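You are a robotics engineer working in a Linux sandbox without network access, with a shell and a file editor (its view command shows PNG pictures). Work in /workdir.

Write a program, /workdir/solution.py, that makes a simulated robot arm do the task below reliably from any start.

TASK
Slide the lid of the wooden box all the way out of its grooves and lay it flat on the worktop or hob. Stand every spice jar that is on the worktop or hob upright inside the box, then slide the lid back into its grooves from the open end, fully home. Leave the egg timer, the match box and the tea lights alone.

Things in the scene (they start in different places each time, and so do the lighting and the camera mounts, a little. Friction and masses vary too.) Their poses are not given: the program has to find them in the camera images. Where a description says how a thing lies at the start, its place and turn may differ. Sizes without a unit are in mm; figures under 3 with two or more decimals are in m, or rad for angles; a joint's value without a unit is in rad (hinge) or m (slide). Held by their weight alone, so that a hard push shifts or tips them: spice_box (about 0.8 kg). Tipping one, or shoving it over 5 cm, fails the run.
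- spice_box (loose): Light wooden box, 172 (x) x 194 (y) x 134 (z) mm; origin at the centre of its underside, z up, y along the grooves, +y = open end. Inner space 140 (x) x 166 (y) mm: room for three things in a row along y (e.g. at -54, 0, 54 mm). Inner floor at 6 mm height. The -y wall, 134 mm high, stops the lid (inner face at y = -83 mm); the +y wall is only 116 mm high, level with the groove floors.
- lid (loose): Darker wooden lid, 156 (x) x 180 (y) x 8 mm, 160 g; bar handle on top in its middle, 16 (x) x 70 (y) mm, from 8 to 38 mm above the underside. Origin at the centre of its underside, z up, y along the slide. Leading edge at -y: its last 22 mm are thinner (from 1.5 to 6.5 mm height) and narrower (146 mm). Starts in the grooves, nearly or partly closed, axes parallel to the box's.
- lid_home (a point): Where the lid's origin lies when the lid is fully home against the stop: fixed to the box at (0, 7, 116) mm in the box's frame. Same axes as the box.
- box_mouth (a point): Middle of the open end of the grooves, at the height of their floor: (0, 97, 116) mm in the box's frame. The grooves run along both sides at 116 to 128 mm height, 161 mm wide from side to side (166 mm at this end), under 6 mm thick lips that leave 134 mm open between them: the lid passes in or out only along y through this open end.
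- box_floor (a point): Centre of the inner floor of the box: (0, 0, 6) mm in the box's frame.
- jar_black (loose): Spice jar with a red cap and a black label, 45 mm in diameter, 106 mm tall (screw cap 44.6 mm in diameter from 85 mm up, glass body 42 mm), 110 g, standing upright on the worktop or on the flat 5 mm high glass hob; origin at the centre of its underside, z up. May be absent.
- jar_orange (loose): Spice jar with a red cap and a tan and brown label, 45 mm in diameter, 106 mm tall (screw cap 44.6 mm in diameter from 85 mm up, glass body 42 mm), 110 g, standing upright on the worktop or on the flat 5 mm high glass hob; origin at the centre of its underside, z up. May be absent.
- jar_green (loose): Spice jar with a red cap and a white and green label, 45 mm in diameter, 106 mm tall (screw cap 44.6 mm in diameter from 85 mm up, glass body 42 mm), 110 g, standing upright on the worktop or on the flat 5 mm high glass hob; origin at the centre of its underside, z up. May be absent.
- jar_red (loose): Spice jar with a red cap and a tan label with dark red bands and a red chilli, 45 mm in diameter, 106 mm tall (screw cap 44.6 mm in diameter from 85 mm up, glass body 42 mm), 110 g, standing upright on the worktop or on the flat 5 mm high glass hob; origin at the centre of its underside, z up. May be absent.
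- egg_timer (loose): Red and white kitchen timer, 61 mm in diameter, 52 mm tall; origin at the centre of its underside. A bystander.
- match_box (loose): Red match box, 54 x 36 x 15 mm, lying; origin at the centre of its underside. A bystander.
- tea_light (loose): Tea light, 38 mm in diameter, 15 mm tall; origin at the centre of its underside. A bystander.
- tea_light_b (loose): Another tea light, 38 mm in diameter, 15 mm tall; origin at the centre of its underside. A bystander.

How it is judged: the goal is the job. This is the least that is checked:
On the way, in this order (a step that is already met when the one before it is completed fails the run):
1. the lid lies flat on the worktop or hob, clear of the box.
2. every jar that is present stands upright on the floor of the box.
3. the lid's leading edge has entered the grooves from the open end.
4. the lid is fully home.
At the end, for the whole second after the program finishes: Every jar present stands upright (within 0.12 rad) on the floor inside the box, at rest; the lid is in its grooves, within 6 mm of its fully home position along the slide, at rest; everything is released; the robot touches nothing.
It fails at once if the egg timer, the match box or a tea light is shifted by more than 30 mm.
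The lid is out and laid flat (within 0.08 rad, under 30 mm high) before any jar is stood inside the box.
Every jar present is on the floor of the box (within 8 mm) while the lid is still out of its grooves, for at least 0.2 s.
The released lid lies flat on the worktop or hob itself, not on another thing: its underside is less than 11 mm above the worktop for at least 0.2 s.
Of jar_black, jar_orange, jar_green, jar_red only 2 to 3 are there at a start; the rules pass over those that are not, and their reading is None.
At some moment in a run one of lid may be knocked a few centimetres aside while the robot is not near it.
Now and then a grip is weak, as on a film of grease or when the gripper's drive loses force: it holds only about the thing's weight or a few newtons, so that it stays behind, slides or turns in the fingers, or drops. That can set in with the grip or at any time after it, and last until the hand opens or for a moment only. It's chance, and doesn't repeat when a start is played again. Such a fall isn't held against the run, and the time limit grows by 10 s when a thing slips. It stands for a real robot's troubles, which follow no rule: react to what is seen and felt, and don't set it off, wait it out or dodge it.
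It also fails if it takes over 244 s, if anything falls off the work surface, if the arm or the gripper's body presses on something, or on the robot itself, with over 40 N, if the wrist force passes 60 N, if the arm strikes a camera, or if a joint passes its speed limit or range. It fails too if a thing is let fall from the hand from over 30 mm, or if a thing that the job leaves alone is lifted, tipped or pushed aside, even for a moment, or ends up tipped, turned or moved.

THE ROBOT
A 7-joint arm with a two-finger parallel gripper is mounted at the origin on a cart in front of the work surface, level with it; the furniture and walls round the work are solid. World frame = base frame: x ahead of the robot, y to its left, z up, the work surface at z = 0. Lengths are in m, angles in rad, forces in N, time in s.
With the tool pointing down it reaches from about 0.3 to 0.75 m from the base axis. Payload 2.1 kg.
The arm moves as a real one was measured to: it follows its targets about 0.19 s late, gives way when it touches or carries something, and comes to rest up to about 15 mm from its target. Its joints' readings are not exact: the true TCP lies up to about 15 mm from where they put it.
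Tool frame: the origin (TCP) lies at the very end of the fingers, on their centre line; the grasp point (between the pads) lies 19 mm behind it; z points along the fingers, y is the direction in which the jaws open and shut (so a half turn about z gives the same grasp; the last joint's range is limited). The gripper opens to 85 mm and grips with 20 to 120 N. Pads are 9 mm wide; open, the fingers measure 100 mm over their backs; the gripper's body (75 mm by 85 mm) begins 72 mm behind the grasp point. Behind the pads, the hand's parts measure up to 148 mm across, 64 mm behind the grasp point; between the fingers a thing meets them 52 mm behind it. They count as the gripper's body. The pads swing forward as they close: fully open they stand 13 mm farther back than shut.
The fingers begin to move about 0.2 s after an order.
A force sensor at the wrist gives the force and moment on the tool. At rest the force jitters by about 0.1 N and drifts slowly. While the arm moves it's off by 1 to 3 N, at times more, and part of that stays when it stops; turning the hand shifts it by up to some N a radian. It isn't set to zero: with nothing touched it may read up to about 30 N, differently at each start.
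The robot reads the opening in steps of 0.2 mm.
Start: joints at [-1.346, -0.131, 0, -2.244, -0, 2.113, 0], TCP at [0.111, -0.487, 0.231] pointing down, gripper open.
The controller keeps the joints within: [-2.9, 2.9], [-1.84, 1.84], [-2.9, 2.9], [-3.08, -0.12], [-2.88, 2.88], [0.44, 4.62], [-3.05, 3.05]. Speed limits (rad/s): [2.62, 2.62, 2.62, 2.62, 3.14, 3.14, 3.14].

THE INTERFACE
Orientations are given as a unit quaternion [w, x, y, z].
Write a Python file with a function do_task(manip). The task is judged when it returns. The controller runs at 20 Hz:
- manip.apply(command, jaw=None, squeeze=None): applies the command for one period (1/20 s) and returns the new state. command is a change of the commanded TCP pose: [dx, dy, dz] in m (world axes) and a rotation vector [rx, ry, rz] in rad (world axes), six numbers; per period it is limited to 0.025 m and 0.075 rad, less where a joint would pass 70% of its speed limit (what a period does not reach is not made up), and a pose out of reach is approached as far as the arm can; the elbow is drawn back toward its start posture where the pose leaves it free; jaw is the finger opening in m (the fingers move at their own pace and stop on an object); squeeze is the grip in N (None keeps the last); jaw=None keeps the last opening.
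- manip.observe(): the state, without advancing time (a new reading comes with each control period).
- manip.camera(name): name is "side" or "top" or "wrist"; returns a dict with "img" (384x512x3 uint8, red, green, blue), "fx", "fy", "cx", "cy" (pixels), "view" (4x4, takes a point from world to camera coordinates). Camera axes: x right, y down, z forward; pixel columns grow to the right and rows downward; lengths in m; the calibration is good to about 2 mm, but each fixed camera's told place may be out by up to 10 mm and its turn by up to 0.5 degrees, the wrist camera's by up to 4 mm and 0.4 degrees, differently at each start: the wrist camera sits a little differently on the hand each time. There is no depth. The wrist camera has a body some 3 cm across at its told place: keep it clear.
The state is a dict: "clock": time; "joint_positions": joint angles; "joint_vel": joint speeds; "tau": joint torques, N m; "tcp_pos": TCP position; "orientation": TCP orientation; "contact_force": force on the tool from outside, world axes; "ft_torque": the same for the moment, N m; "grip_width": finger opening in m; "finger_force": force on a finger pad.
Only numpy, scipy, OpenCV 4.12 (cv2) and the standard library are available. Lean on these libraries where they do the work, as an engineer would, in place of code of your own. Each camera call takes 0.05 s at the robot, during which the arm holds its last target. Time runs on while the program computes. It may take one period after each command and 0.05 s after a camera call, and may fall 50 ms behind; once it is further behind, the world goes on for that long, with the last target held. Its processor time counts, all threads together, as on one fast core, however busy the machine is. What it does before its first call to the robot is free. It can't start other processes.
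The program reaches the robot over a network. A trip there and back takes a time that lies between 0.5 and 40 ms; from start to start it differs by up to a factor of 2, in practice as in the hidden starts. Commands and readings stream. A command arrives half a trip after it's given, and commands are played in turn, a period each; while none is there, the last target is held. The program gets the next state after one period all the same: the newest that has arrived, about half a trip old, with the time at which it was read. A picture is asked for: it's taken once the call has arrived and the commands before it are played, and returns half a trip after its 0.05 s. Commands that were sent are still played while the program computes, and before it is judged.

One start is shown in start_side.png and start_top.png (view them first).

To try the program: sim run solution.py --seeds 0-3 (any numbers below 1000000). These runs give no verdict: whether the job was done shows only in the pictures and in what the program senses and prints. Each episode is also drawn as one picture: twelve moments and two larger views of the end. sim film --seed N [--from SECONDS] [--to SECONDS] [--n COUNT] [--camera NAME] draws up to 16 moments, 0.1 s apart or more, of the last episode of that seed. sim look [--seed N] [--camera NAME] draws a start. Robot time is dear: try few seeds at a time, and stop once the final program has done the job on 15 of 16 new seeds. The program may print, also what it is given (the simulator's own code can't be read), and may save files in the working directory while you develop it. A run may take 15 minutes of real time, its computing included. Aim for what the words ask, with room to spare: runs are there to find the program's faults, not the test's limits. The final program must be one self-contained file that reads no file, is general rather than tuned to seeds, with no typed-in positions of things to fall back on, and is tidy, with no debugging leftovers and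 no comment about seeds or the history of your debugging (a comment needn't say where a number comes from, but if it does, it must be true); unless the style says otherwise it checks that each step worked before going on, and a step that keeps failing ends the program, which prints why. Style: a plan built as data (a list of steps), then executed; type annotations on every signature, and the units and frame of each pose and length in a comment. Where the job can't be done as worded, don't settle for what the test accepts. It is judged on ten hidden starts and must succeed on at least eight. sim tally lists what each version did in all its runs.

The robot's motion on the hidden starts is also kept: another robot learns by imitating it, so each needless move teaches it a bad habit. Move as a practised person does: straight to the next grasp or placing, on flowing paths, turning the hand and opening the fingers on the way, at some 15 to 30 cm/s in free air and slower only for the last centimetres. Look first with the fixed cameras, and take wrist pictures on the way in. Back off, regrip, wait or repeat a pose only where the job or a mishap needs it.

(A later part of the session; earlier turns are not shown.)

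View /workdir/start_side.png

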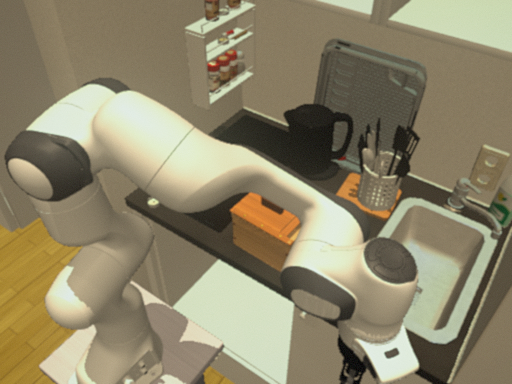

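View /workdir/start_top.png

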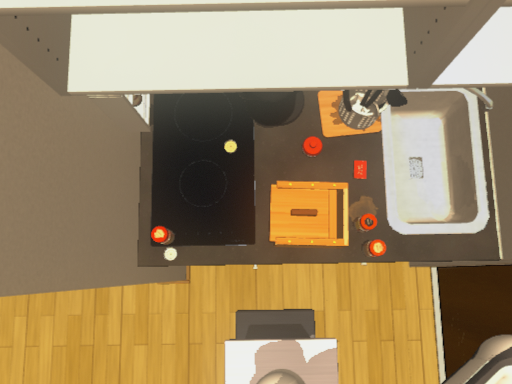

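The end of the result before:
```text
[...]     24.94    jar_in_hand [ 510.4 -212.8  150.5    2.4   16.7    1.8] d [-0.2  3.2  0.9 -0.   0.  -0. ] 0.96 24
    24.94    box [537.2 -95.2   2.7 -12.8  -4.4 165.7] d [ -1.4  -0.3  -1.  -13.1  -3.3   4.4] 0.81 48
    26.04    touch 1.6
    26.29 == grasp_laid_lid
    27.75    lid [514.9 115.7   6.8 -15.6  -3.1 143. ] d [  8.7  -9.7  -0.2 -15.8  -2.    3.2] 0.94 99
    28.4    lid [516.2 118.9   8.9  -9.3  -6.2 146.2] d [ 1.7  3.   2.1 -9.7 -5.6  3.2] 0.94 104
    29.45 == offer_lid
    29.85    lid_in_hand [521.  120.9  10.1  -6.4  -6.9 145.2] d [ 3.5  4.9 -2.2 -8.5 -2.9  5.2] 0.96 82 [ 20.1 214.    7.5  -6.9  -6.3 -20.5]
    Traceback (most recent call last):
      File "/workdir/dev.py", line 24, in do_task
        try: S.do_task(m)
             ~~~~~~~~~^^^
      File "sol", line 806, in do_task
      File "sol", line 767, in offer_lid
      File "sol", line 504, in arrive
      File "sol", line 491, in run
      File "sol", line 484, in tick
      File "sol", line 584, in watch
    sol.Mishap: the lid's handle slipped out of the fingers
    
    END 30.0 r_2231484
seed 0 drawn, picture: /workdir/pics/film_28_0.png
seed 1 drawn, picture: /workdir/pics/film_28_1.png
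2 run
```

```bash
cd /workdir; cat > viz.py <<'E'
import sys,pickle,cv2,numpy as np,types,os
S=types.ModuleType('sol'); sys.modules['sol']=S
exec(compile(open('part1.py').read()+open('part2.py').read(),'sol','exec'),S.__dict__)
np.set_printoptions(precision=1,suppress=True,linewidth=220)
def load(n): return pickle.load(open(f'data/{n}.pkl','rb'))
def draw(f,sc=1.25):
    k,t,img,K,V,h,mn,pose,g=f; v=S.View(img,K,V,h); im=img[:,:,::-1].copy()
    if h is not None: im[h>0]=im[h>0]//2+np.array([60,0,0],'u1')
    im=cv2.resize(im,None,fx=sc,fy=sc,interpolation=cv2.INTER_CUBIC)
    for P,c in((g,(255,0,255)),(pose,(0,255,0))):
        s=getattr(S,mn)(S.transform(np.linalg.inv(P),v.eye)); px=v.project(S.transform(P,s[:,:3]))
        for p in px[v.shows(px)]: cv2.circle(im,tuple(((p+.5)*sc).astype(int)),1,c,-1)
    cv2.putText(im,f'{k} {t}',(5,20),0,.7,(255,255,0),2); return im
def sheet(ims,n=3):
    ims=ims+[ims[0]*0]*(-len(ims)%n); cv2.imwrite('pics/v.png',np.vstack([np.hstack(ims[i:i+n]) for i in range(0,len(ims),n)]))
if __name__=='__main__':
    log,pics,fits,marks=load(sys.argv[1]); a,b=float(sys.argv[3]),float(sys.argv[4])
    if sys.argv[2]=='f': sheet([draw(f) for f in fits if a<=f[1]<=b and (len(sys.argv)<6 or any(f[0].startswith(x) for x in sys.argv[5:]))])
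    else:
        for st,c,jaw,ref,cmd,fz in log[::int(sys.argv[5]) if len(sys.argv)>5 else 1]:
            if a<=st['clock']<=b:
                x=S.to_coordinates(S.make_pose(st['tcp_pos'],S.Rotation.from_quat(st['orientation'],scalar_first=True).as_rotvec()))
                print(f"{st['clock']:.2f}",(x*1000).round().astype(int),'e',((x-ref)*1000).round().astype(int),'F',st['contact_force']-fz,f"w {st['grip_width']*1000:.1f} ff {st['finger_force']:.0f}")
E
ls -t data | head -3; python3 viz.py r_2231484 f 0 99 box lid; python3 viz.py r_2231484 l 2.5 7.2 2;  python3 viz.py r_2231484 l 28.4 31
```

View /workdir/pics/v.png

View /workdir/pics/film_28_0.png

```text
r_2231484.pkl
q_1799228211450825540.pkl
q_1799228211304850831.pkl
2.51 [ 478 -104  219    9   -9 1283] e [ -32  -25   -1    9   -9 -237] F [-1.5  2.8  0.6] w 45.0 ff 0
2.67 [ 512  -85  224   -2  -23 1498] e [ -17  -20    4   -2  -23 -157] F [-0.2  2.5  2.6] w 45.0 ff 0
2.77 [ 530  -72  223   -2  -23 1596] e [  -6  -12   11   -2  -23 -108] F [-1.1  2.5  1.5] w 45.0 ff 0
2.87 [ 541  -61  217    3  -12 1661] e [  2  -3  18   3 -12 -52] F [0.1 3.4 0.8] w 45.0 ff 0
2.97 [ 542  -57  204    8    9 1688] e [  3   1  21   8   9 -24] F [-1.5  2.6  0.5] w 45.0 ff 0
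3.07 [ 539  -60  189    8   26 1692] e [  0  -1  20   8  26 -20] F [-1.4  1.9 -0. ] w 45.0 ff 0
3.17 [ 539  -65  172    6   23 1691] e [ -1  -6  18   6  23 -21] F [-1.   1.4  0.3] w 45.0 ff 0
3.27 [ 540  -67  155    4   12 1692] e [ -1  -8  13   4  12 -19] F [-0.9  1.2 -0.9] w 45.0 ff 0
3.37 [ 540  -65  141    2    6 1701] e [ -1  -6   3   2   6 -11] F [-1.9  1.  -1.3] w 45.0 ff 0
3.47 [ 539  -60  131    3    7 1712] e [-2  0 -6  3  7  1] F [-1.4  1.9 -1. ] w 45.0 ff 0
3.57 [ 539  -56  130    3    7 1720] e [-2  4 -8  3  7  8] F [-1.7  2.2 -1.2] w 45.0 ff 0
3.67 [ 542  -56  133    0    1 1721] e [ 1  4 -5  0  1  9] F [-1.5  2.4 -0.7] w 45.0 ff 0
3.77 [ 544  -59  138   -3   -7 1715] e [ 3  0  0 -3 -7  4] F [-0.8  2.3 -0.2] w 45.0 ff 0
3.87 [ 544  -63  140   -6  -12 1709] e [  3  -4   2  -6 -12  -3] F [-1.5  1.5 -0.1] w 45.0 ff 0
3.97 [ 544  -65  141   -7  -12 1707] e [  3  -5   3  -7 -12  -5] F [-1.   1.4 -0.3] w 45.0 ff 0
4.07 [ 544  -63  140   -7  -11 1710] e [  3  -4   2  -7 -11  -2] F [-0.9  1.9  0.2] w 45.0 ff 0
4.17 [ 544  -60  140   -7  -10 1715] e [  3  -1   2  -7 -10   4] F [-1.2  1.9 -0. ] w 45.0 ff 0
4.27 [ 543  -58  139   -7   -7 1719] e [ 2  1  1 -7 -7  7] F [-0.8  1.9 -0.1] w 39.0 ff 0
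4.37 [ 542  -59  138   -8   -4 1718] e [ 1  1  0 -8 -4  6] F [-0.9  1.9  0.4] w 24.0 ff 0
4.47 [ 541  -60  139   -7   -4 1713] e [ 0 -1  1 -7 -4  1] F [-0.9  1.8  0. ] w 12.7 ff 70
4.57 [ 541  -61  139   -6   -4 1709] e [ 0 -2  1 -6 -4 -3] F [-0.5  0.2  1.4] w 12.7 ff 70
4.67 [ 541  -61  139   -4   -4 1707] e [ 1 -7 -1 -4 -3 -5] F [-0.8 -0.6  1.5] w 12.7 ff 70
4.77 [ 541  -60  139   -4   -3 1708] e [  3 -18  -1  -3  -3  -3] F [-0.7 -1.7  2.2] w 12.7 ff 70
4.87 [ 542  -54  138   -2   -3 1715] e [  5 -25  -2   0  -2   4] F [-0.6 -2.1  2.6] w 12.7 ff 70
4.97 [ 542  -41  139    1   -2 1720] e [  7 -25  -2   2  -1   8] F [-0.7 -3.2  2.6] w 12.7 ff 70
5.07 [ 541  -23  139    1   -1 1720] e [  8 -20  -2   3   1   9] F [-0.9 -1.5  2.1] w 12.7 ff 70
5.17 [ 537   -4  139    0    1 1719] e [  6 -13  -2   3   3   8] F [-0.5 -0.6  1.8] w 12.7 ff 70
5.27 [ 532   12  139   -1    4 1719] e [  3 -11  -2   2   6   8] F [ 2.5  0.3 -1. ] w 12.7 ff 70
5.37 [ 528   22  140   -3    5 1720] e [  0 -14  -1   1   7   9] F [ 0.4 -0.1 -0.8] w 12.7 ff 70
5.47 [ 525   28  140   -4    6 1717] e [ -1 -20  -1   0   9   6] F [ 0.4 -0.7 -0.7] w 12.7 ff 70
5.57 [ 523   36  140   -5    7 1712] e [  0 -25  -1   0   9   1] F [ 2.  -0.8 -0.3] w 12.7 ff 70
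5.67 [ 522   49  140   -4    6 1709] e [  0 -25  -1   1   9  -2] F [ 0.4 -1.6 -1. ] w 12.7 ff 70
5.77 [ 520   66  140   -4    7 1707] e [  0 -21  -1   2  10  -4] F [-0.6 -0.  -1. ] w 12.7 ff 70
5.87 [ 518   84  140   -4    7 1709] e [ -1 -15  -1   3  10  -2] F [-0.4  0.3 -0.7] w 12.7 ff 70
5.97 [ 515   99  140   -3    6 1711] e [-3 -5 -1  3 10  0] F [-1.9  0.7 -1.2] w 12.7 ff 70
6.12 [ 513  109  141   -4    4 1712] e [-4  3  1  1  7  1] F [-0.9  1.1 -0.8] w 12.7 ff 70
6.22 [ 514  107  142   -4    3 1708] e [  0  -6   9 -14   4  -3] F [-1.1  0.6  0.1] w 12.7 ff 70
6.32 [ 515  104  141   -2   -1 1701] e [  2 -14  27 -21  -1 -10] F [-0.5 -0.8 -0.2] w 12.7 ff 70
6.42 [ 514  106  133    6   -8 1697] e [  1 -12  45 -13  -9 -14] F [-0.4 -0.4  2.1] w 12.7 ff 70
6.52 [ 511  112  113   15  -14 1705] e [ -2  -6  50  -4 -15  -7] F [-1.  -0.9  1.6] w 12.7 ff 70
6.62 [ 507  119   81   25   -9 1714] e [ -6   1  34   6 -10   2] F [-1.5  1.1 -0.9] w 12.7 ff 70
6.72 [ 503  123   45   34    7 1715] e [-9  5  4 15  6  4] F [-2.3 -1.6 -1.2] w 12.7 ff 70
6.82 [ 505  122   25   34   14 1714] e [ -8   4 -13  16  14   3] F [-0.9  0.9  5. ] w 12.7 ff 75
6.92 [ 514  120   30   30    0 1712] e [  9  -3   4  -4 -15  -3] F [ 2.3 -0.1 -0. ] w 12.7 ff 73
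7.02 [ 514  118   28   29    3 1709] e [  9  -4   2  -5 -12  -5] F [ 2.7 -0.7  0.2] w 12.7 ff 73
7.12 [ 506  119   19   28   19 1711] e [ 1 -3 -6 -6  5 -3] F [1.5 0.6 1.4] w 26.1 ff 0
28.45 [ 511  106   75    4    8 1701] e [ -1 -12  12   4   8 -13] F [ 0.9 -1.4  1.6] w 45.0 ff 0
28.50 [ 510  109   63    5   13 1709] e [ -3 -10  10   5  13  -5] F [ 1.8 -0.6  2.7] w 45.0 ff 0
28.55 [ 510  112   54    5   15 1718] e [-5 -7 10  5 15  2] F [ 0.4 -1.4  2.4] w 45.0 ff 0
28.60 [ 509  116   47    6   15 1722] e [-6 -4 11  6 15  6] F [-0.4 -1.   2. ] w 45.0 ff 0
28.65 [ 509  119   41    6   13 1725] e [-6  0 11  6 13  8] F [-0.8 -0.9  2.9] w 45.0 ff 0
28.70 [ 511  121   37    5    9 1725] e [-6  2 11  5  9  8] F [-0.8 -0.1  2.3] w 45.0 ff 0
28.75 [ 512  123   34    3    4 1724] e [-4  4 10  3  4  7] F [-0.7  0.4  3.6] w 45.0 ff 0
28.80 [ 514  123   31    2    0 1722] e [-2  4  7  2  0  5] F [-0.   1.   3.3] w 45.0 ff 0
28.85 [ 515  122   29    1   -2 1720] e [-1  3  5  1 -2  3] F [-0.1 -0.   3.1] w 45.0 ff 0
28.90 [ 516  121   26    0   -3 1717] e [ 0  2  2  0 -3  0] F [-0.1 -0.2  3. ] w 45.0 ff 0
28.95 [ 517  118   24   -1   -2 1714] e [ 1  0  0 -1 -2 -3] F [-0.4 -0.1  2.8] w 45.0 ff 0
29.00 [ 517  116   23   -2    0 1710] e [ 1 -3 -1 -2  0 -7] F [ 0.4 -0.2  3.1] w 45.0 ff 0
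29.05 [ 518  115   22   -2    1 1707] e [  2  -4  -2  -2   1 -10] F [ 0.4 -0.5  2.3] w 45.0 ff 0
29.10 [ 518  114   22   -3    0 1706] e [  2  -5  -2  -3   0 -11] F [-0.1 -0.7  2.7] w 45.0 ff 0
29.15 [ 519  114   23   -3    0 1707] e [  2  -5  -1  -3   0 -11] F [-0.  -0.6  2.8] w 45.0 ff 0
29.20 [ 519  115   23   -3   -1 1708] e [ 3 -3 -1 -3 -1 -9] F [-0.3 -0.5  2.8] w 39.0 ff 0
29.25 [ 519  117   23   -3   -2 1712] e [ 3 -2 -1 -3 -2 -5] F [-0.5 -0.2  2.7] w 31.6 ff 0
29.30 [ 519  119   23   -3   -2 1715] e [ 2  0 -1 -3 -2 -2] F [-0.4 -0.3  2.8] w 24.0 ff 0
29.35 [ 518  121   23   -3   -2 1718] e [ 2  2 -1 -3 -2  1] F [-1.3 -0.5  3.2] w 16.6 ff 0
29.40 [ 519  122   24   -3   -4 1720] e [ 3  3  0 -3 -4  3] F [-0.2  0.2  3.1] w 12.9 ff 70
29.45 [ 519  122   24   -3   -5 1721] e [ 3  3  0 -3 -5  4] F [0.2 0.  2.4] w 12.9 ff 70
29.50 [ 519  121   24   -4   -5 1721] e [ 3  3  0 -4 -5  4] F [-0.3  0.4  2.7] w 12.9 ff 70
29.55 [ 519  121   24   -5   -5 1720] e [ 3  2 -2 -5 -5  3] F [-0.2  0.5  3.1] w 12.9 ff 70
29.60 [ 519  120   24   -5   -5 1719] e [ 3  1 -6 -5 -5  2] F [0.  0.5 4.1] w 12.9 ff 70
29.65 [ 519  119   24   -5   -5 1717] e [  3   0 -12  -5  -5   0] F [-0.5 -0.   2.4] w 15.0 ff 21
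29.70 [ 520  119   24   -5   -5 1716] e [  3   0 -20  -5  -5  -1] F [-0.2  0.   1.6] w 15.5 ff 11
29.75 [ 520  118   25   -3   -6 1715] e [  4  -1 -29  -3  -6  -2] F [-0.6 -0.3  1.3] w 15.5 ff 11
29.80 [ 521  118   27   -1   -8 1715] e [  5  -1 -37  -1  -8  -2] F [-0.6 -0.4  0.4] w 15.5 ff 10
29.90 [ 521  118   40    0   -6 1714] e [  6   0 -39   0  -6  -4] F [-0.3 -0.7  1. ] w 15.5 ff 7
29.95 [ 521  118   49    0   -6 1714] e [  8   4 -40  -1  -6  -8] F [ 1.3 -0.2  1.6] w 13.9 ff 0
30.00 [ 521  117   61   -1   -6 1715] e [ 12   8 -39  -3  -5 -12] F [1.3 0.3 1.2] w 2.1 ff 0
```

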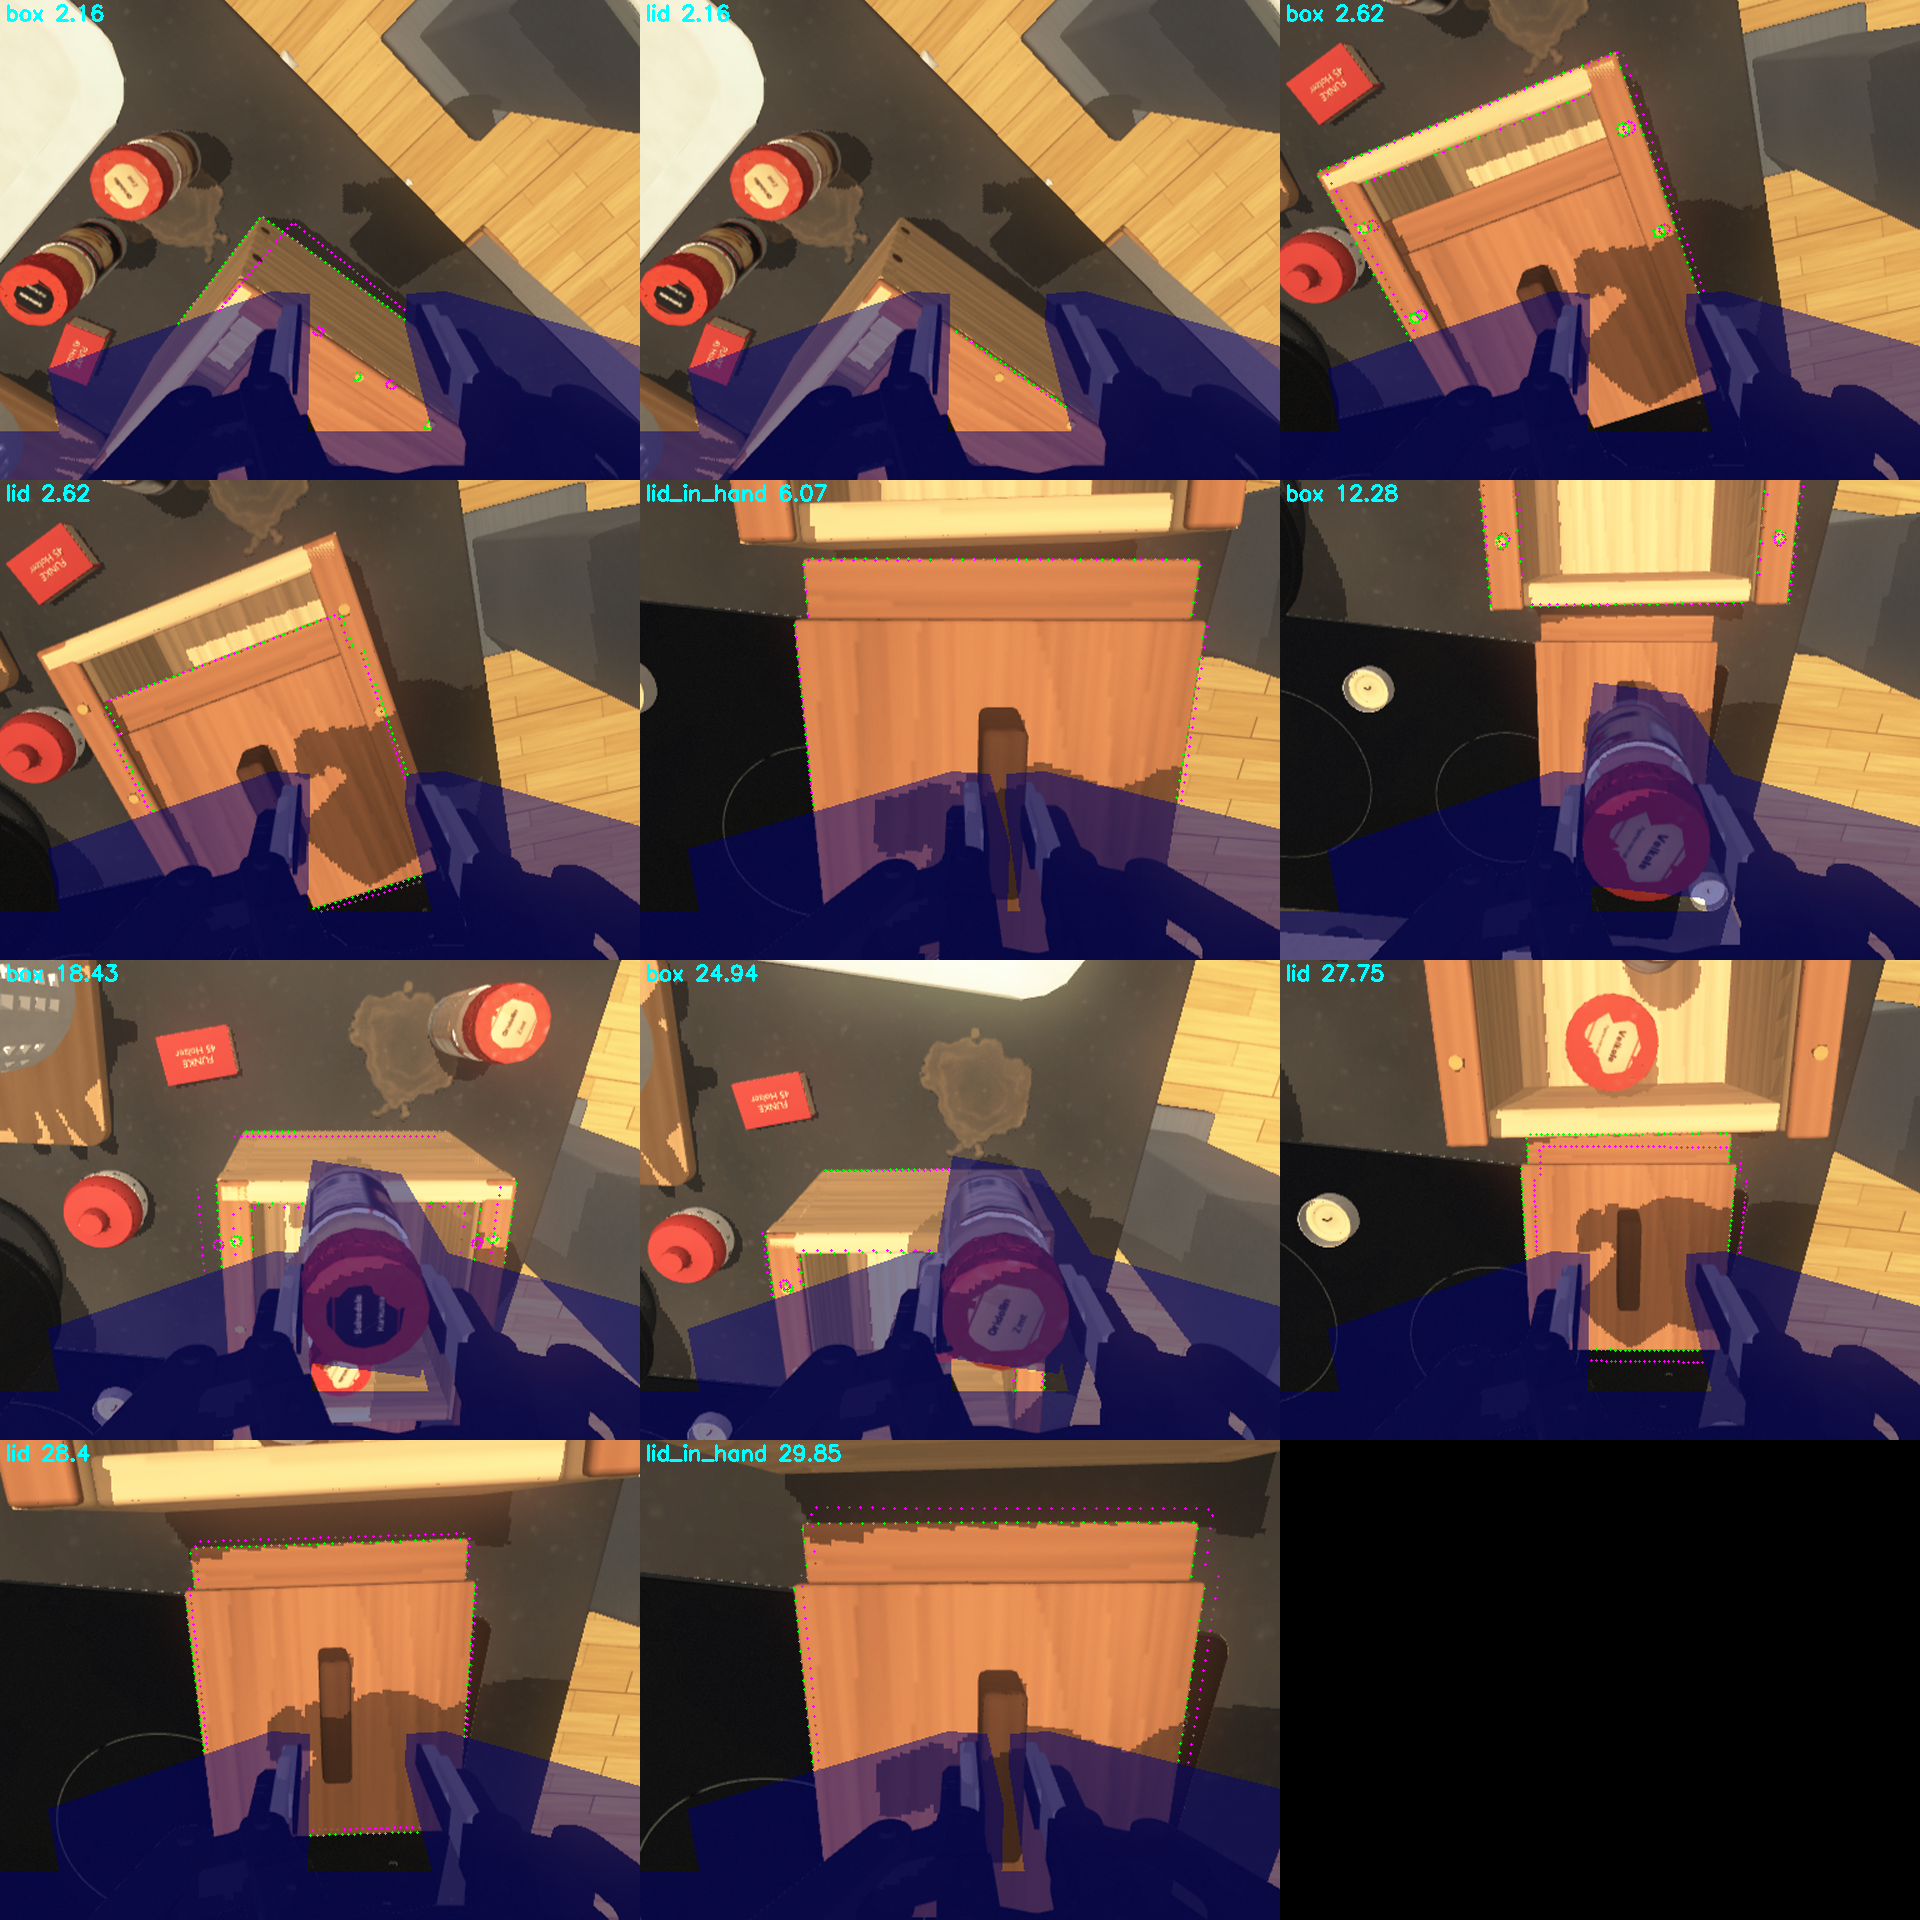

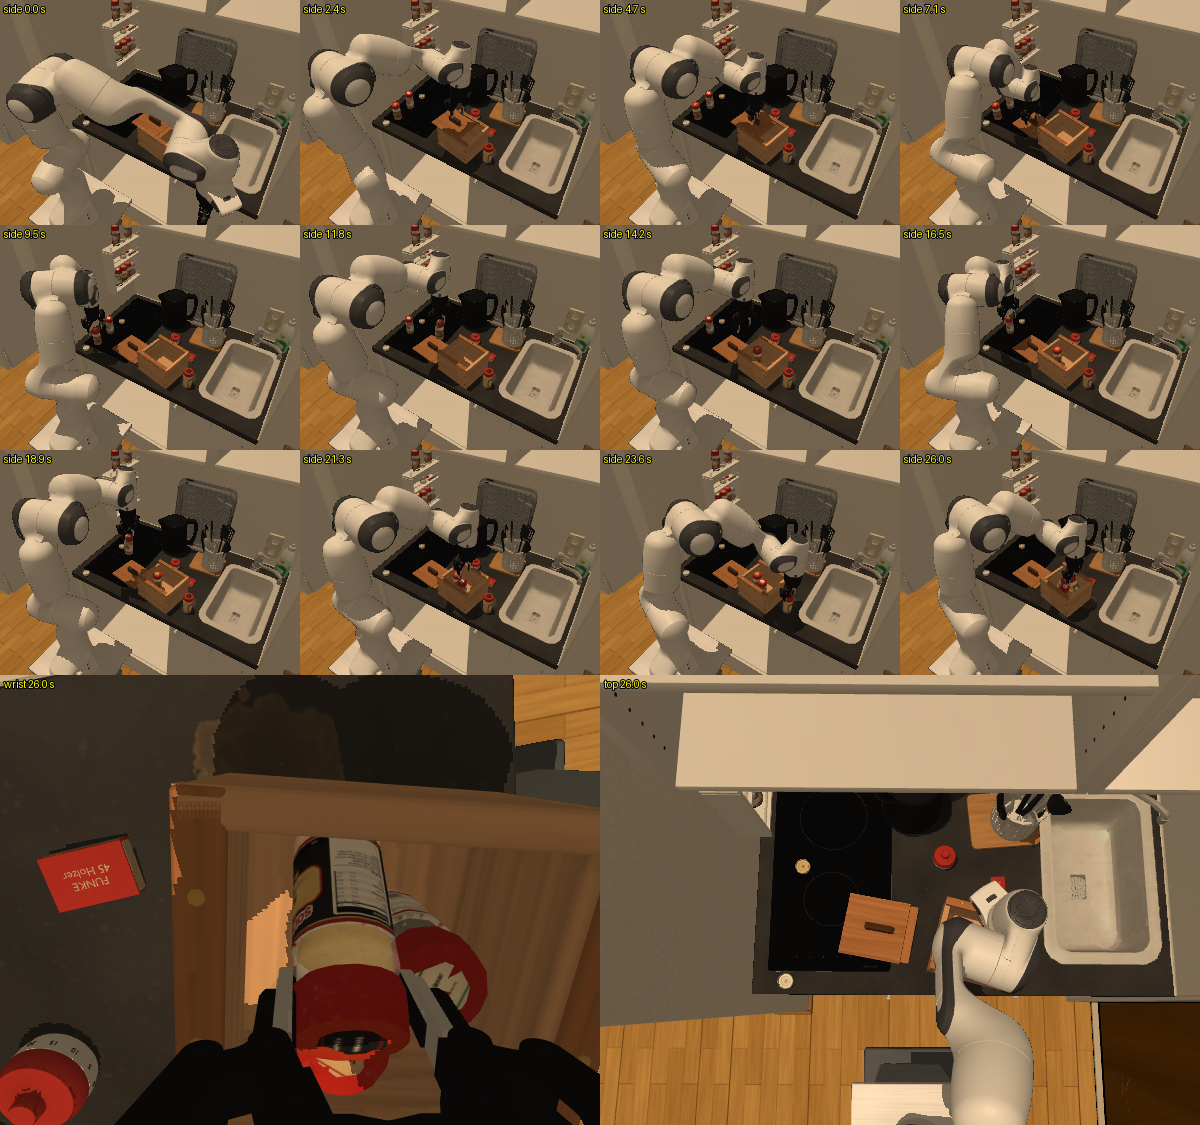

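```bash
cd /workdir; cat > ident.py <<'E'
from viz import *
import glob
from scipy.signal import savgol_filter
R=S.Rotation
DH=[(0,.333,0),(0,0,-np.pi/2),(0,.316,np.pi/2),(.0825,0,np.pi/2),(-.0825,.384,-np.pi/2),(0,0,np.pi/2),(.088,0,np.pi/2)]
def fk(q):
    T=np.eye(4);F=[]
    for (a,d,al),t in zip(DH,q):
        T=T@S.make_pose((a,0,0),(al,0,0))@S.make_pose((0,0,d),(0,0,t));F.append(T)
    return np.array(F)
def jac(q,p):
    F=fk(q);z=F[:,:3,2];return np.vstack([np.cross(z,p-F[:,:3,3]).T,z.T])
def series(states,cmds):
    t=np.array([s['clock'] for s in states]);x=np.array([S.to_coordinates(S.make_pose(s['tcp_pos'],R.from_quat(s['orientation'],scalar_first=True).as_rotvec())) for s in states])
    return dict(t=t,x=x,u=np.array(cmds),q=np.array([s['joint_positions'] for s in states]),qd=np.array([s['joint_vel'] for s in states]),F=np.array([s['contact_force'] for s in states]),tau=np.array([s['tau'] for s in states]))
DS=[]
for f in glob.glob('data/q_*.pkl'):
    log,_=pickle.load(open(f,'rb'));DS.append(series([l[0] for l in log],[np.r_[l[1],0,0,l[2]] for l in log]))
for f in glob.glob('data/r_*.pkl'):
    log=pickle.load(open(f,'rb'))[0];DS.append(series([l[0] for l in log],[l[4] for l in log]))
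if __name__=='__main__':
  d=DS[0];print((np.linalg.inv(fk(d['q'][50])[-1])@np.r_[d['x'][50,:3],1])*1000)
  Kq=np.diag([40,30,50,25,35,25,10.]);Kx=np.diag([400,400,400,15,15,15.])
  np.set_printoptions(precision=3)
  W=np.array([1,1,1,.25,.25,.25])
  for mode in('diag','droid'):
   for delay in(0,.025,.05,.075):
    A=[];b=[]
    for d in DS:
        t=d['t'];J=np.array([jac(q,x[:3]) for q,x in zip(d['q'],d['x'])]);v=np.einsum('nij,nj->ni',J,d['qd']);a=np.gradient(v,t,axis=0)
        u=np.array([np.interp(t-delay,t,d['u'][:,k]) for k in range(6)]).T
        # friction state: hysteresis on joint motion
        s=np.zeros(7);
        for i in range(1,len(t)):
            s=np.clip(s+(d['q'][i]-d['q'][i-1])/.002,-1,1)
            if np.linalg.norm(v[i,:3])<.01 or np.linalg.norm(d['F'][i]-np.median(d['F'],0))>3.5: continue
            C=J[i] if mode=='diag' else J[i]@np.linalg.inv(Kq+J[i].T@Kx@J[i])
            A.append(np.hstack([C*s,np.diag(v[i]),np.diag(a[i]),np.eye(6)])*W[:,None]);b.append((u[i]-d['x'][i])*W)
    A=np.vstack(A);b=np.concatenate(b);p=np.linalg.lstsq(A,b,rcond=None)[0];r=(b-A@p).reshape(-1,6)/W
    print(mode,delay,'rms',r.std(0)*1000,'\n  f',p[:7],'tau',p[7:13],'acc',p[13:19]*1000,'c',p[19:]*1000)
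E
python3 ident.py
```

```text
[   0.    -0.   298.4 1000. ]
diag 0 rms [ 6.     4.075  5.564  7.577 12.361  9.229] 
  f [-0.     0.003 -0.001  0.002  0.009  0.007  0.007] tau [0.17  0.179 0.163 0.067 0.071 0.199] acc [16.59  18.627 21.171 15.994 12.141 11.74 ] c [ 1.858  1.17   3.107 -3.591 -8.548  0.727]
diag 0.025 rms [ 5.482  3.398  4.414  7.385 11.842  8.374] 
  f [-0.001  0.002 -0.001  0.002  0.009  0.007  0.007] tau [0.154 0.161 0.152 0.074 0.078 0.175] acc [13.879 15.165 17.673 13.909 10.303  8.208] c [ 1.676  1.099  3.137 -3.677 -8.435  1.083]
diag 0.05 rms [ 5.065  2.954  3.59   7.254 11.409  7.777] 
  f [-0.002  0.002 -0.002  0.002  0.008  0.008  0.007] tau [0.137 0.143 0.141 0.081 0.085 0.152] acc [11.168 11.702 14.174 11.824  8.464  4.677] c [ 1.493  1.029  3.168 -3.763 -8.322  1.439]
diag 0.075 rms [ 4.797  2.77   3.136  7.085 10.997  7.524] 
  f [-0.002  0.001 -0.002  0.002  0.008  0.008  0.006] tau [0.118 0.123 0.125 0.079 0.082 0.128] acc [ 8.585  8.703 10.953  9.883  6.72   1.779] c [ 1.361  0.981  3.177 -3.82  -8.22   1.737]
droid 0 rms [ 4.798  3.631  5.265  7.669 11.907  9.117] 
  f [0.177 1.22  0.318 0.653 0.659 0.623 0.2  ] tau [0.162 0.171 0.15  0.032 0.065 0.197] acc [16.995 19.106 21.73  14.393 11.183 11.673] c [ 2.204  0.827  3.594 -2.02  -7.251  0.8  ]
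droid 0.025 rms [ 4.281  2.948  4.126  7.21  11.382  8.316] 
  f [-0.05   1.129  0.11   0.653  0.65   0.618  0.198] tau [0.146 0.153 0.139 0.042 0.072 0.174] acc [14.361 15.688 18.244 12.556  9.409  8.114] c [ 2.074  0.794  3.638 -2.353 -7.21   1.013]
droid 0.05 rms [ 3.893  2.515  3.357  6.885 10.947  7.751] 
  f [-0.276  1.039 -0.099  0.653  0.641  0.613  0.196] tau [0.13  0.136 0.128 0.051 0.079 0.15 ] acc [11.726 12.271 14.757 10.718  7.635  4.555] c [ 1.945  0.762  3.682 -2.686 -7.169  1.226]
droid 0.075 rms [ 3.634  2.357  2.982  6.634 10.54   7.475] 
  f [-0.429  0.987 -0.229  0.651  0.636  0.609  0.196] tau [0.111 0.115 0.112 0.051 0.077 0.126] acc [ 9.19   9.304 11.542  8.956  5.938  1.642] c [ 1.851  0.739  3.698 -2.907 -7.132  1.426]
```

```bash
cd /workdir; cat > ident2.py <<'E'
from ident import *
np.set_printoptions(precision=3)
W=np.array([1,1,1,.25,.25,.25])
Kq=np.diag([40,30,50,25,35,25,10.]);Kd=np.diag([4,6,5,5,3,2,1.]);Kx=np.diag([400,400,400,15,15,15.]);Kxd=np.diag([37,37,37,2,2,2.])
for d in DS:
    d['J']=np.array([jac(q,x[:3]) for q,x in zip(d['q'],d['x'])]);d['Jf']=np.array([jac(q,fk(q)[-1]@[0,0,.107,1]@np.eye(4)[:,:3]) for q in d['q']])
    s=np.zeros(7);Ss=[s]
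    for i in range(1,len(d['t'])): s=np.clip(s+(d['q'][i]-d['q'][i-1])/.002,-1,1);Ss.append(s)
    d['s']=np.array(Ss)
for mode in('diag','tcp','flange','flange750'):
   for delay in(.05,.075,.1,.125,.15):
    A=[];b=[]
    for d in DS:
        t=d['t'];J=d['J'];v=np.einsum('nij,nj->ni',J,d['qd']);qdd=np.gradient(d['qd'],t,axis=0);a=np.gradient(v,t,axis=0)
        tt=np.arange(t[0]-.05,t[-1],.005);uu=d['u'][np.minimum(np.searchsorted(t-.05,tt,side='right')-1,len(t)-1)]
        from scipy.ndimage import uniform_filter1d
        uu=uniform_filter1d(uu,10,axis=0,mode='nearest')
        u=np.array([np.interp(t-delay-.025,tt,uu[:,k]) for k in range(6)]).T
        for i in range(1,len(t)):
            if np.linalg.norm(v[i,:3])<.01 or np.linalg.norm(d['F'][i]-np.median(d['F'],0))>3.5: continue
            Jk=J[i] if mode=='tcp' else d['Jf'][i]
            C=J[i] if mode=='diag' else J[i]@np.linalg.inv(Kq+Jk.T@(Kx*(1 if mode!='flange750' else np.diag([1.875]*3+[1]*3)))@Jk)
            A.append(np.hstack([C*d['s'][i],C*d['qd'][i],np.diag(v[i]),np.diag(a[i]),np.eye(6)])*W[:,None]);b.append((u[i]-d['x'][i])*W)
    A=np.vstack(A);b=np.concatenate(b);p=np.linalg.lstsq(A,b,rcond=None)[0];r=(b-A@p).reshape(-1,6)/W
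    print(mode,delay,'rms',r.std(0)*1000,'\n     f',p[:7],'D',p[7:14],'tau',p[14:20],'acc',p[20:26]*1000,'c',p[26:]*1000)
E
python3 ident2.py
```

```text
diag 0.05 rms [ 4.184  2.455  3.368  7.314 11.458  8.176] 
     f [0.001 0.003 0.001 0.002 0.008 0.004 0.007] D [ 0.019  0.081 -0.002  0.077  0.103  0.107  0.033] tau [0.094 0.114 0.06  0.005 0.023 0.121] acc [11.241 12.701 14.188 11.57   9.215  5.138] c [ 1.86   0.59   3.329 -3.922 -8.935  1.12 ]
diag 0.075 rms [ 3.884  2.303  2.919  7.08  11.013  7.836] 
     f [0.001 0.002 0.001 0.002 0.008 0.005 0.007] D [ 0.009  0.078 -0.002  0.072  0.088  0.1    0.022] tau [0.083 0.1   0.048 0.007 0.022 0.107] acc [ 8.701  9.555 10.974  9.692  7.362  2.108] c [ 1.69   0.59   3.315 -3.881 -8.768  1.127]
diag 0.1 rms [ 3.678  2.431  2.893  6.889 10.649  7.806] 
     f [ 0.     0.002 -0.     0.002  0.008  0.005  0.007] D [-0.001  0.074 -0.002  0.067  0.072  0.093  0.012] tau [0.071 0.087 0.036 0.009 0.021 0.092] acc [ 6.196  6.47   7.816  7.851  5.553 -0.897] c [ 1.522  0.59   3.3   -3.839 -8.604  1.132]
diag 0.125 rms [ 3.549  2.456  2.85   6.658 10.294  7.702] 
     f [-0.     0.001 -0.     0.002  0.009  0.006  0.007] D [-0.011  0.069 -0.006  0.06   0.056  0.083  0.   ] tau [0.058 0.072 0.021 0.007 0.015 0.078] acc [ 4.25   4.188  5.388  6.528  4.293 -2.674] c [ 1.407  0.608  3.263 -3.804 -8.464  1.143]
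diag 0.15 rms [ 3.497  2.612  3.022  6.477 10.019  7.867] 
     f [-0.001  0.001 -0.001  0.002  0.009  0.006  0.007] D [-0.021  0.063 -0.01   0.052  0.04   0.074 -0.011] tau [0.045 0.058 0.007 0.005 0.008 0.064] acc [ 2.377  2.005  3.043  5.238  3.088 -4.34 ] c [ 1.295  0.625  3.229 -3.77  -8.331  1.149]
tcp 0.05 rms [ 3.204  2.331  3.317  7.047 10.624  7.301] 
     f [-0.113  0.708  0.397  0.587  0.536  0.484  0.165] D [ 3.682  3.659 -6.027  2.426  4.174  1.446  0.396] tau [0.114 0.123 0.106 0.023 0.082 0.137] acc [11.045 13.15  14.602  8.666  8.005  5.189] c [ 1.96   0.544  3.644 -2.567 -7.5    1.648]
tcp 0.075 rms [ 2.958  2.198  2.938  6.671 10.21   7.04 ] 
     f [-0.216  0.648  0.235  0.585  0.553  0.503  0.171] D [ 2.407  3.657 -4.629  2.264  3.7    1.245  0.305] tau [0.097 0.104 0.091 0.023 0.077 0.116] acc [ 8.522 10.102 11.41   7.24   6.222  2.143] c [ 1.85   0.557  3.675 -2.735 -7.486  1.689]
tcp 0.1 rms [2.843 2.356 2.993 6.411 9.878 7.108] 
     f [-0.317  0.589  0.076  0.582  0.57   0.521  0.178] D [ 1.179  3.66  -3.254  2.107  3.224  1.044  0.215] tau [0.081 0.086 0.075 0.023 0.072 0.094] acc [ 6.031  7.112  8.274  5.838  4.481 -0.879] c [ 1.741  0.568  3.703 -2.897 -7.47   1.726]
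tcp 0.125 rms [2.754 2.402 2.992 6.205 9.543 7.049] 
     f [-0.389  0.556 -0.019  0.588  0.587  0.543  0.185] D [ 0.474  3.674 -2.379  1.941  2.743  0.847  0.142] tau [0.061 0.065 0.055 0.015 0.059 0.072] acc [ 4.084  4.893  5.862  4.818  3.248 -2.668] c [ 1.669  0.586  3.701 -2.983 -7.418  1.753]
tcp 0.15 rms [2.767 2.58  3.194 6.081 9.291 7.268] 
     f [-0.462  0.523 -0.115  0.593  0.605  0.565  0.193] D [-0.146  3.691 -1.512  1.78   2.243  0.651  0.074] tau [0.04  0.043 0.035 0.008 0.046 0.048] acc [ 2.209  2.771  3.531  3.813  2.072 -4.349] c [ 1.599  0.603  3.702 -3.062 -7.368  1.769]
flange 0.05 rms [ 2.827  2.22   3.132  6.72  10.131  6.799] 
     f [0.394 0.934 0.244 0.483 0.418 0.358 0.151] D [4.686 4.207 4.661 3.952 4.66  0.929 0.645] tau [0.092 0.104 0.106 0.025 0.082 0.128] acc [10.502 12.718 14.422  9.264  8.196  5.066] c [ 1.63   0.363  3.589 -3.533 -7.455  1.935]
flange 0.075 rms [2.554 2.05  2.732 6.34  9.724 6.578] 
     f [0.249 0.867 0.074 0.476 0.445 0.375 0.159] D [3.085 4.128 4.696 3.598 4.105 0.79  0.535] tau [0.079 0.088 0.091 0.024 0.078 0.107] acc [ 8.016  9.675 11.233  7.704  6.427  2.031] c [ 1.532  0.448  3.601 -3.348 -7.522  1.918]
flange 0.1 rms [2.416 2.19  2.795 6.059 9.41  6.703] 
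     f [ 0.108  0.802 -0.093  0.469  0.472  0.391  0.167] D [1.54  4.057 4.756 3.253 3.551 0.651 0.428] tau [0.065 0.073 0.075 0.021 0.073 0.086] acc [ 5.559  6.691  8.1    6.173  4.7   -0.979] c [ 1.435  0.531  3.611 -3.168 -7.584  1.9  ]
flange 0.125 rms [2.306 2.22  2.802 5.809 9.089 6.674] 
     f [ 0.016  0.765 -0.192  0.469  0.495  0.409  0.176] D [0.563 4.019 4.727 2.944 3.061 0.506 0.34 ] tau [0.048 0.053 0.056 0.013 0.06  0.064] acc [ 3.639  4.479  5.688  5.074  3.48  -2.76 ] c [ 1.367  0.596  3.595 -3.043 -7.582  1.886]
flange 0.15 rms [2.312 2.393 3.024 5.634 8.863 6.931] 
     f [-0.075  0.73  -0.288  0.47   0.516  0.427  0.185] D [-0.334  3.985  4.737  2.642  2.588  0.361  0.255] tau [0.03  0.033 0.035 0.005 0.047 0.042] acc [ 1.788  2.365  3.359  3.997  2.314 -4.433] c [ 1.299  0.659  3.582 -2.926 -7.578  1.864]
flange750 0.05 rms [ 2.886  2.313  3.14   6.707 10.251  6.909] 
     f [0.182 1.326 0.104 0.789 0.432 0.346 0.144] D [ 1.512  5.017 -1.482  3.775  4.747  0.617  0.418] tau [0.113 0.125 0.116 0.029 0.086 0.137] acc [10.623 12.493 14.353  8.929  7.886  5.1  ] c [ 1.649  0.614  3.484 -3.035 -7.568  2.131]
flange750 0.075 rms [2.594 2.115 2.71  6.405 9.772 6.686] 
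     f [ 0.033  1.237 -0.08   0.787  0.462  0.365  0.155] D [-0.104  5.063 -0.396  3.545  4.28   0.498  0.337] tau [0.097 0.106 0.1   0.025 0.081 0.115] acc [ 8.111  9.546 11.164  7.382  6.101  2.06 ] c [ 1.552  0.659  3.502 -2.828 -7.626  2.064]
flange750 0.1 rms [2.439 2.222 2.748 6.212 9.39  6.806] 
     f [-0.112  1.15  -0.261  0.784  0.491  0.385  0.165] D [-1.663  5.113  0.673  3.318  3.811  0.377  0.258] tau [0.08  0.087 0.083 0.021 0.076 0.093] acc [ 5.631  6.656  8.029  5.864  4.359 -0.955] c [ 1.455  0.701  3.518 -2.626 -7.678  1.996]
flange750 0.125 rms [2.32  2.237 2.74  6.03  9.03  6.776] 
     f [-0.202  1.102 -0.357  0.79   0.516  0.406  0.175] D [-2.635  5.144  1.159  3.039  3.367  0.248  0.187] tau [0.061 0.066 0.063 0.012 0.063 0.07 ] acc [ 3.697  4.51   5.614  4.779  3.122 -2.739] c [ 1.387  0.737  3.505 -2.491 -7.657  1.946]
flange750 0.15 rms [2.318 2.399 2.955 5.923 8.768 7.033] 
     f [-0.292  1.056 -0.451  0.795  0.539  0.426  0.184] D [-3.515  5.174  1.662  2.761  2.935  0.118  0.119] tau [0.041 0.044 0.042 0.002 0.049 0.047] acc [ 1.833  2.459  3.282  3.715  1.941 -4.415] c [ 1.319  0.77   3.495 -2.365 -7.634  1.887]
```

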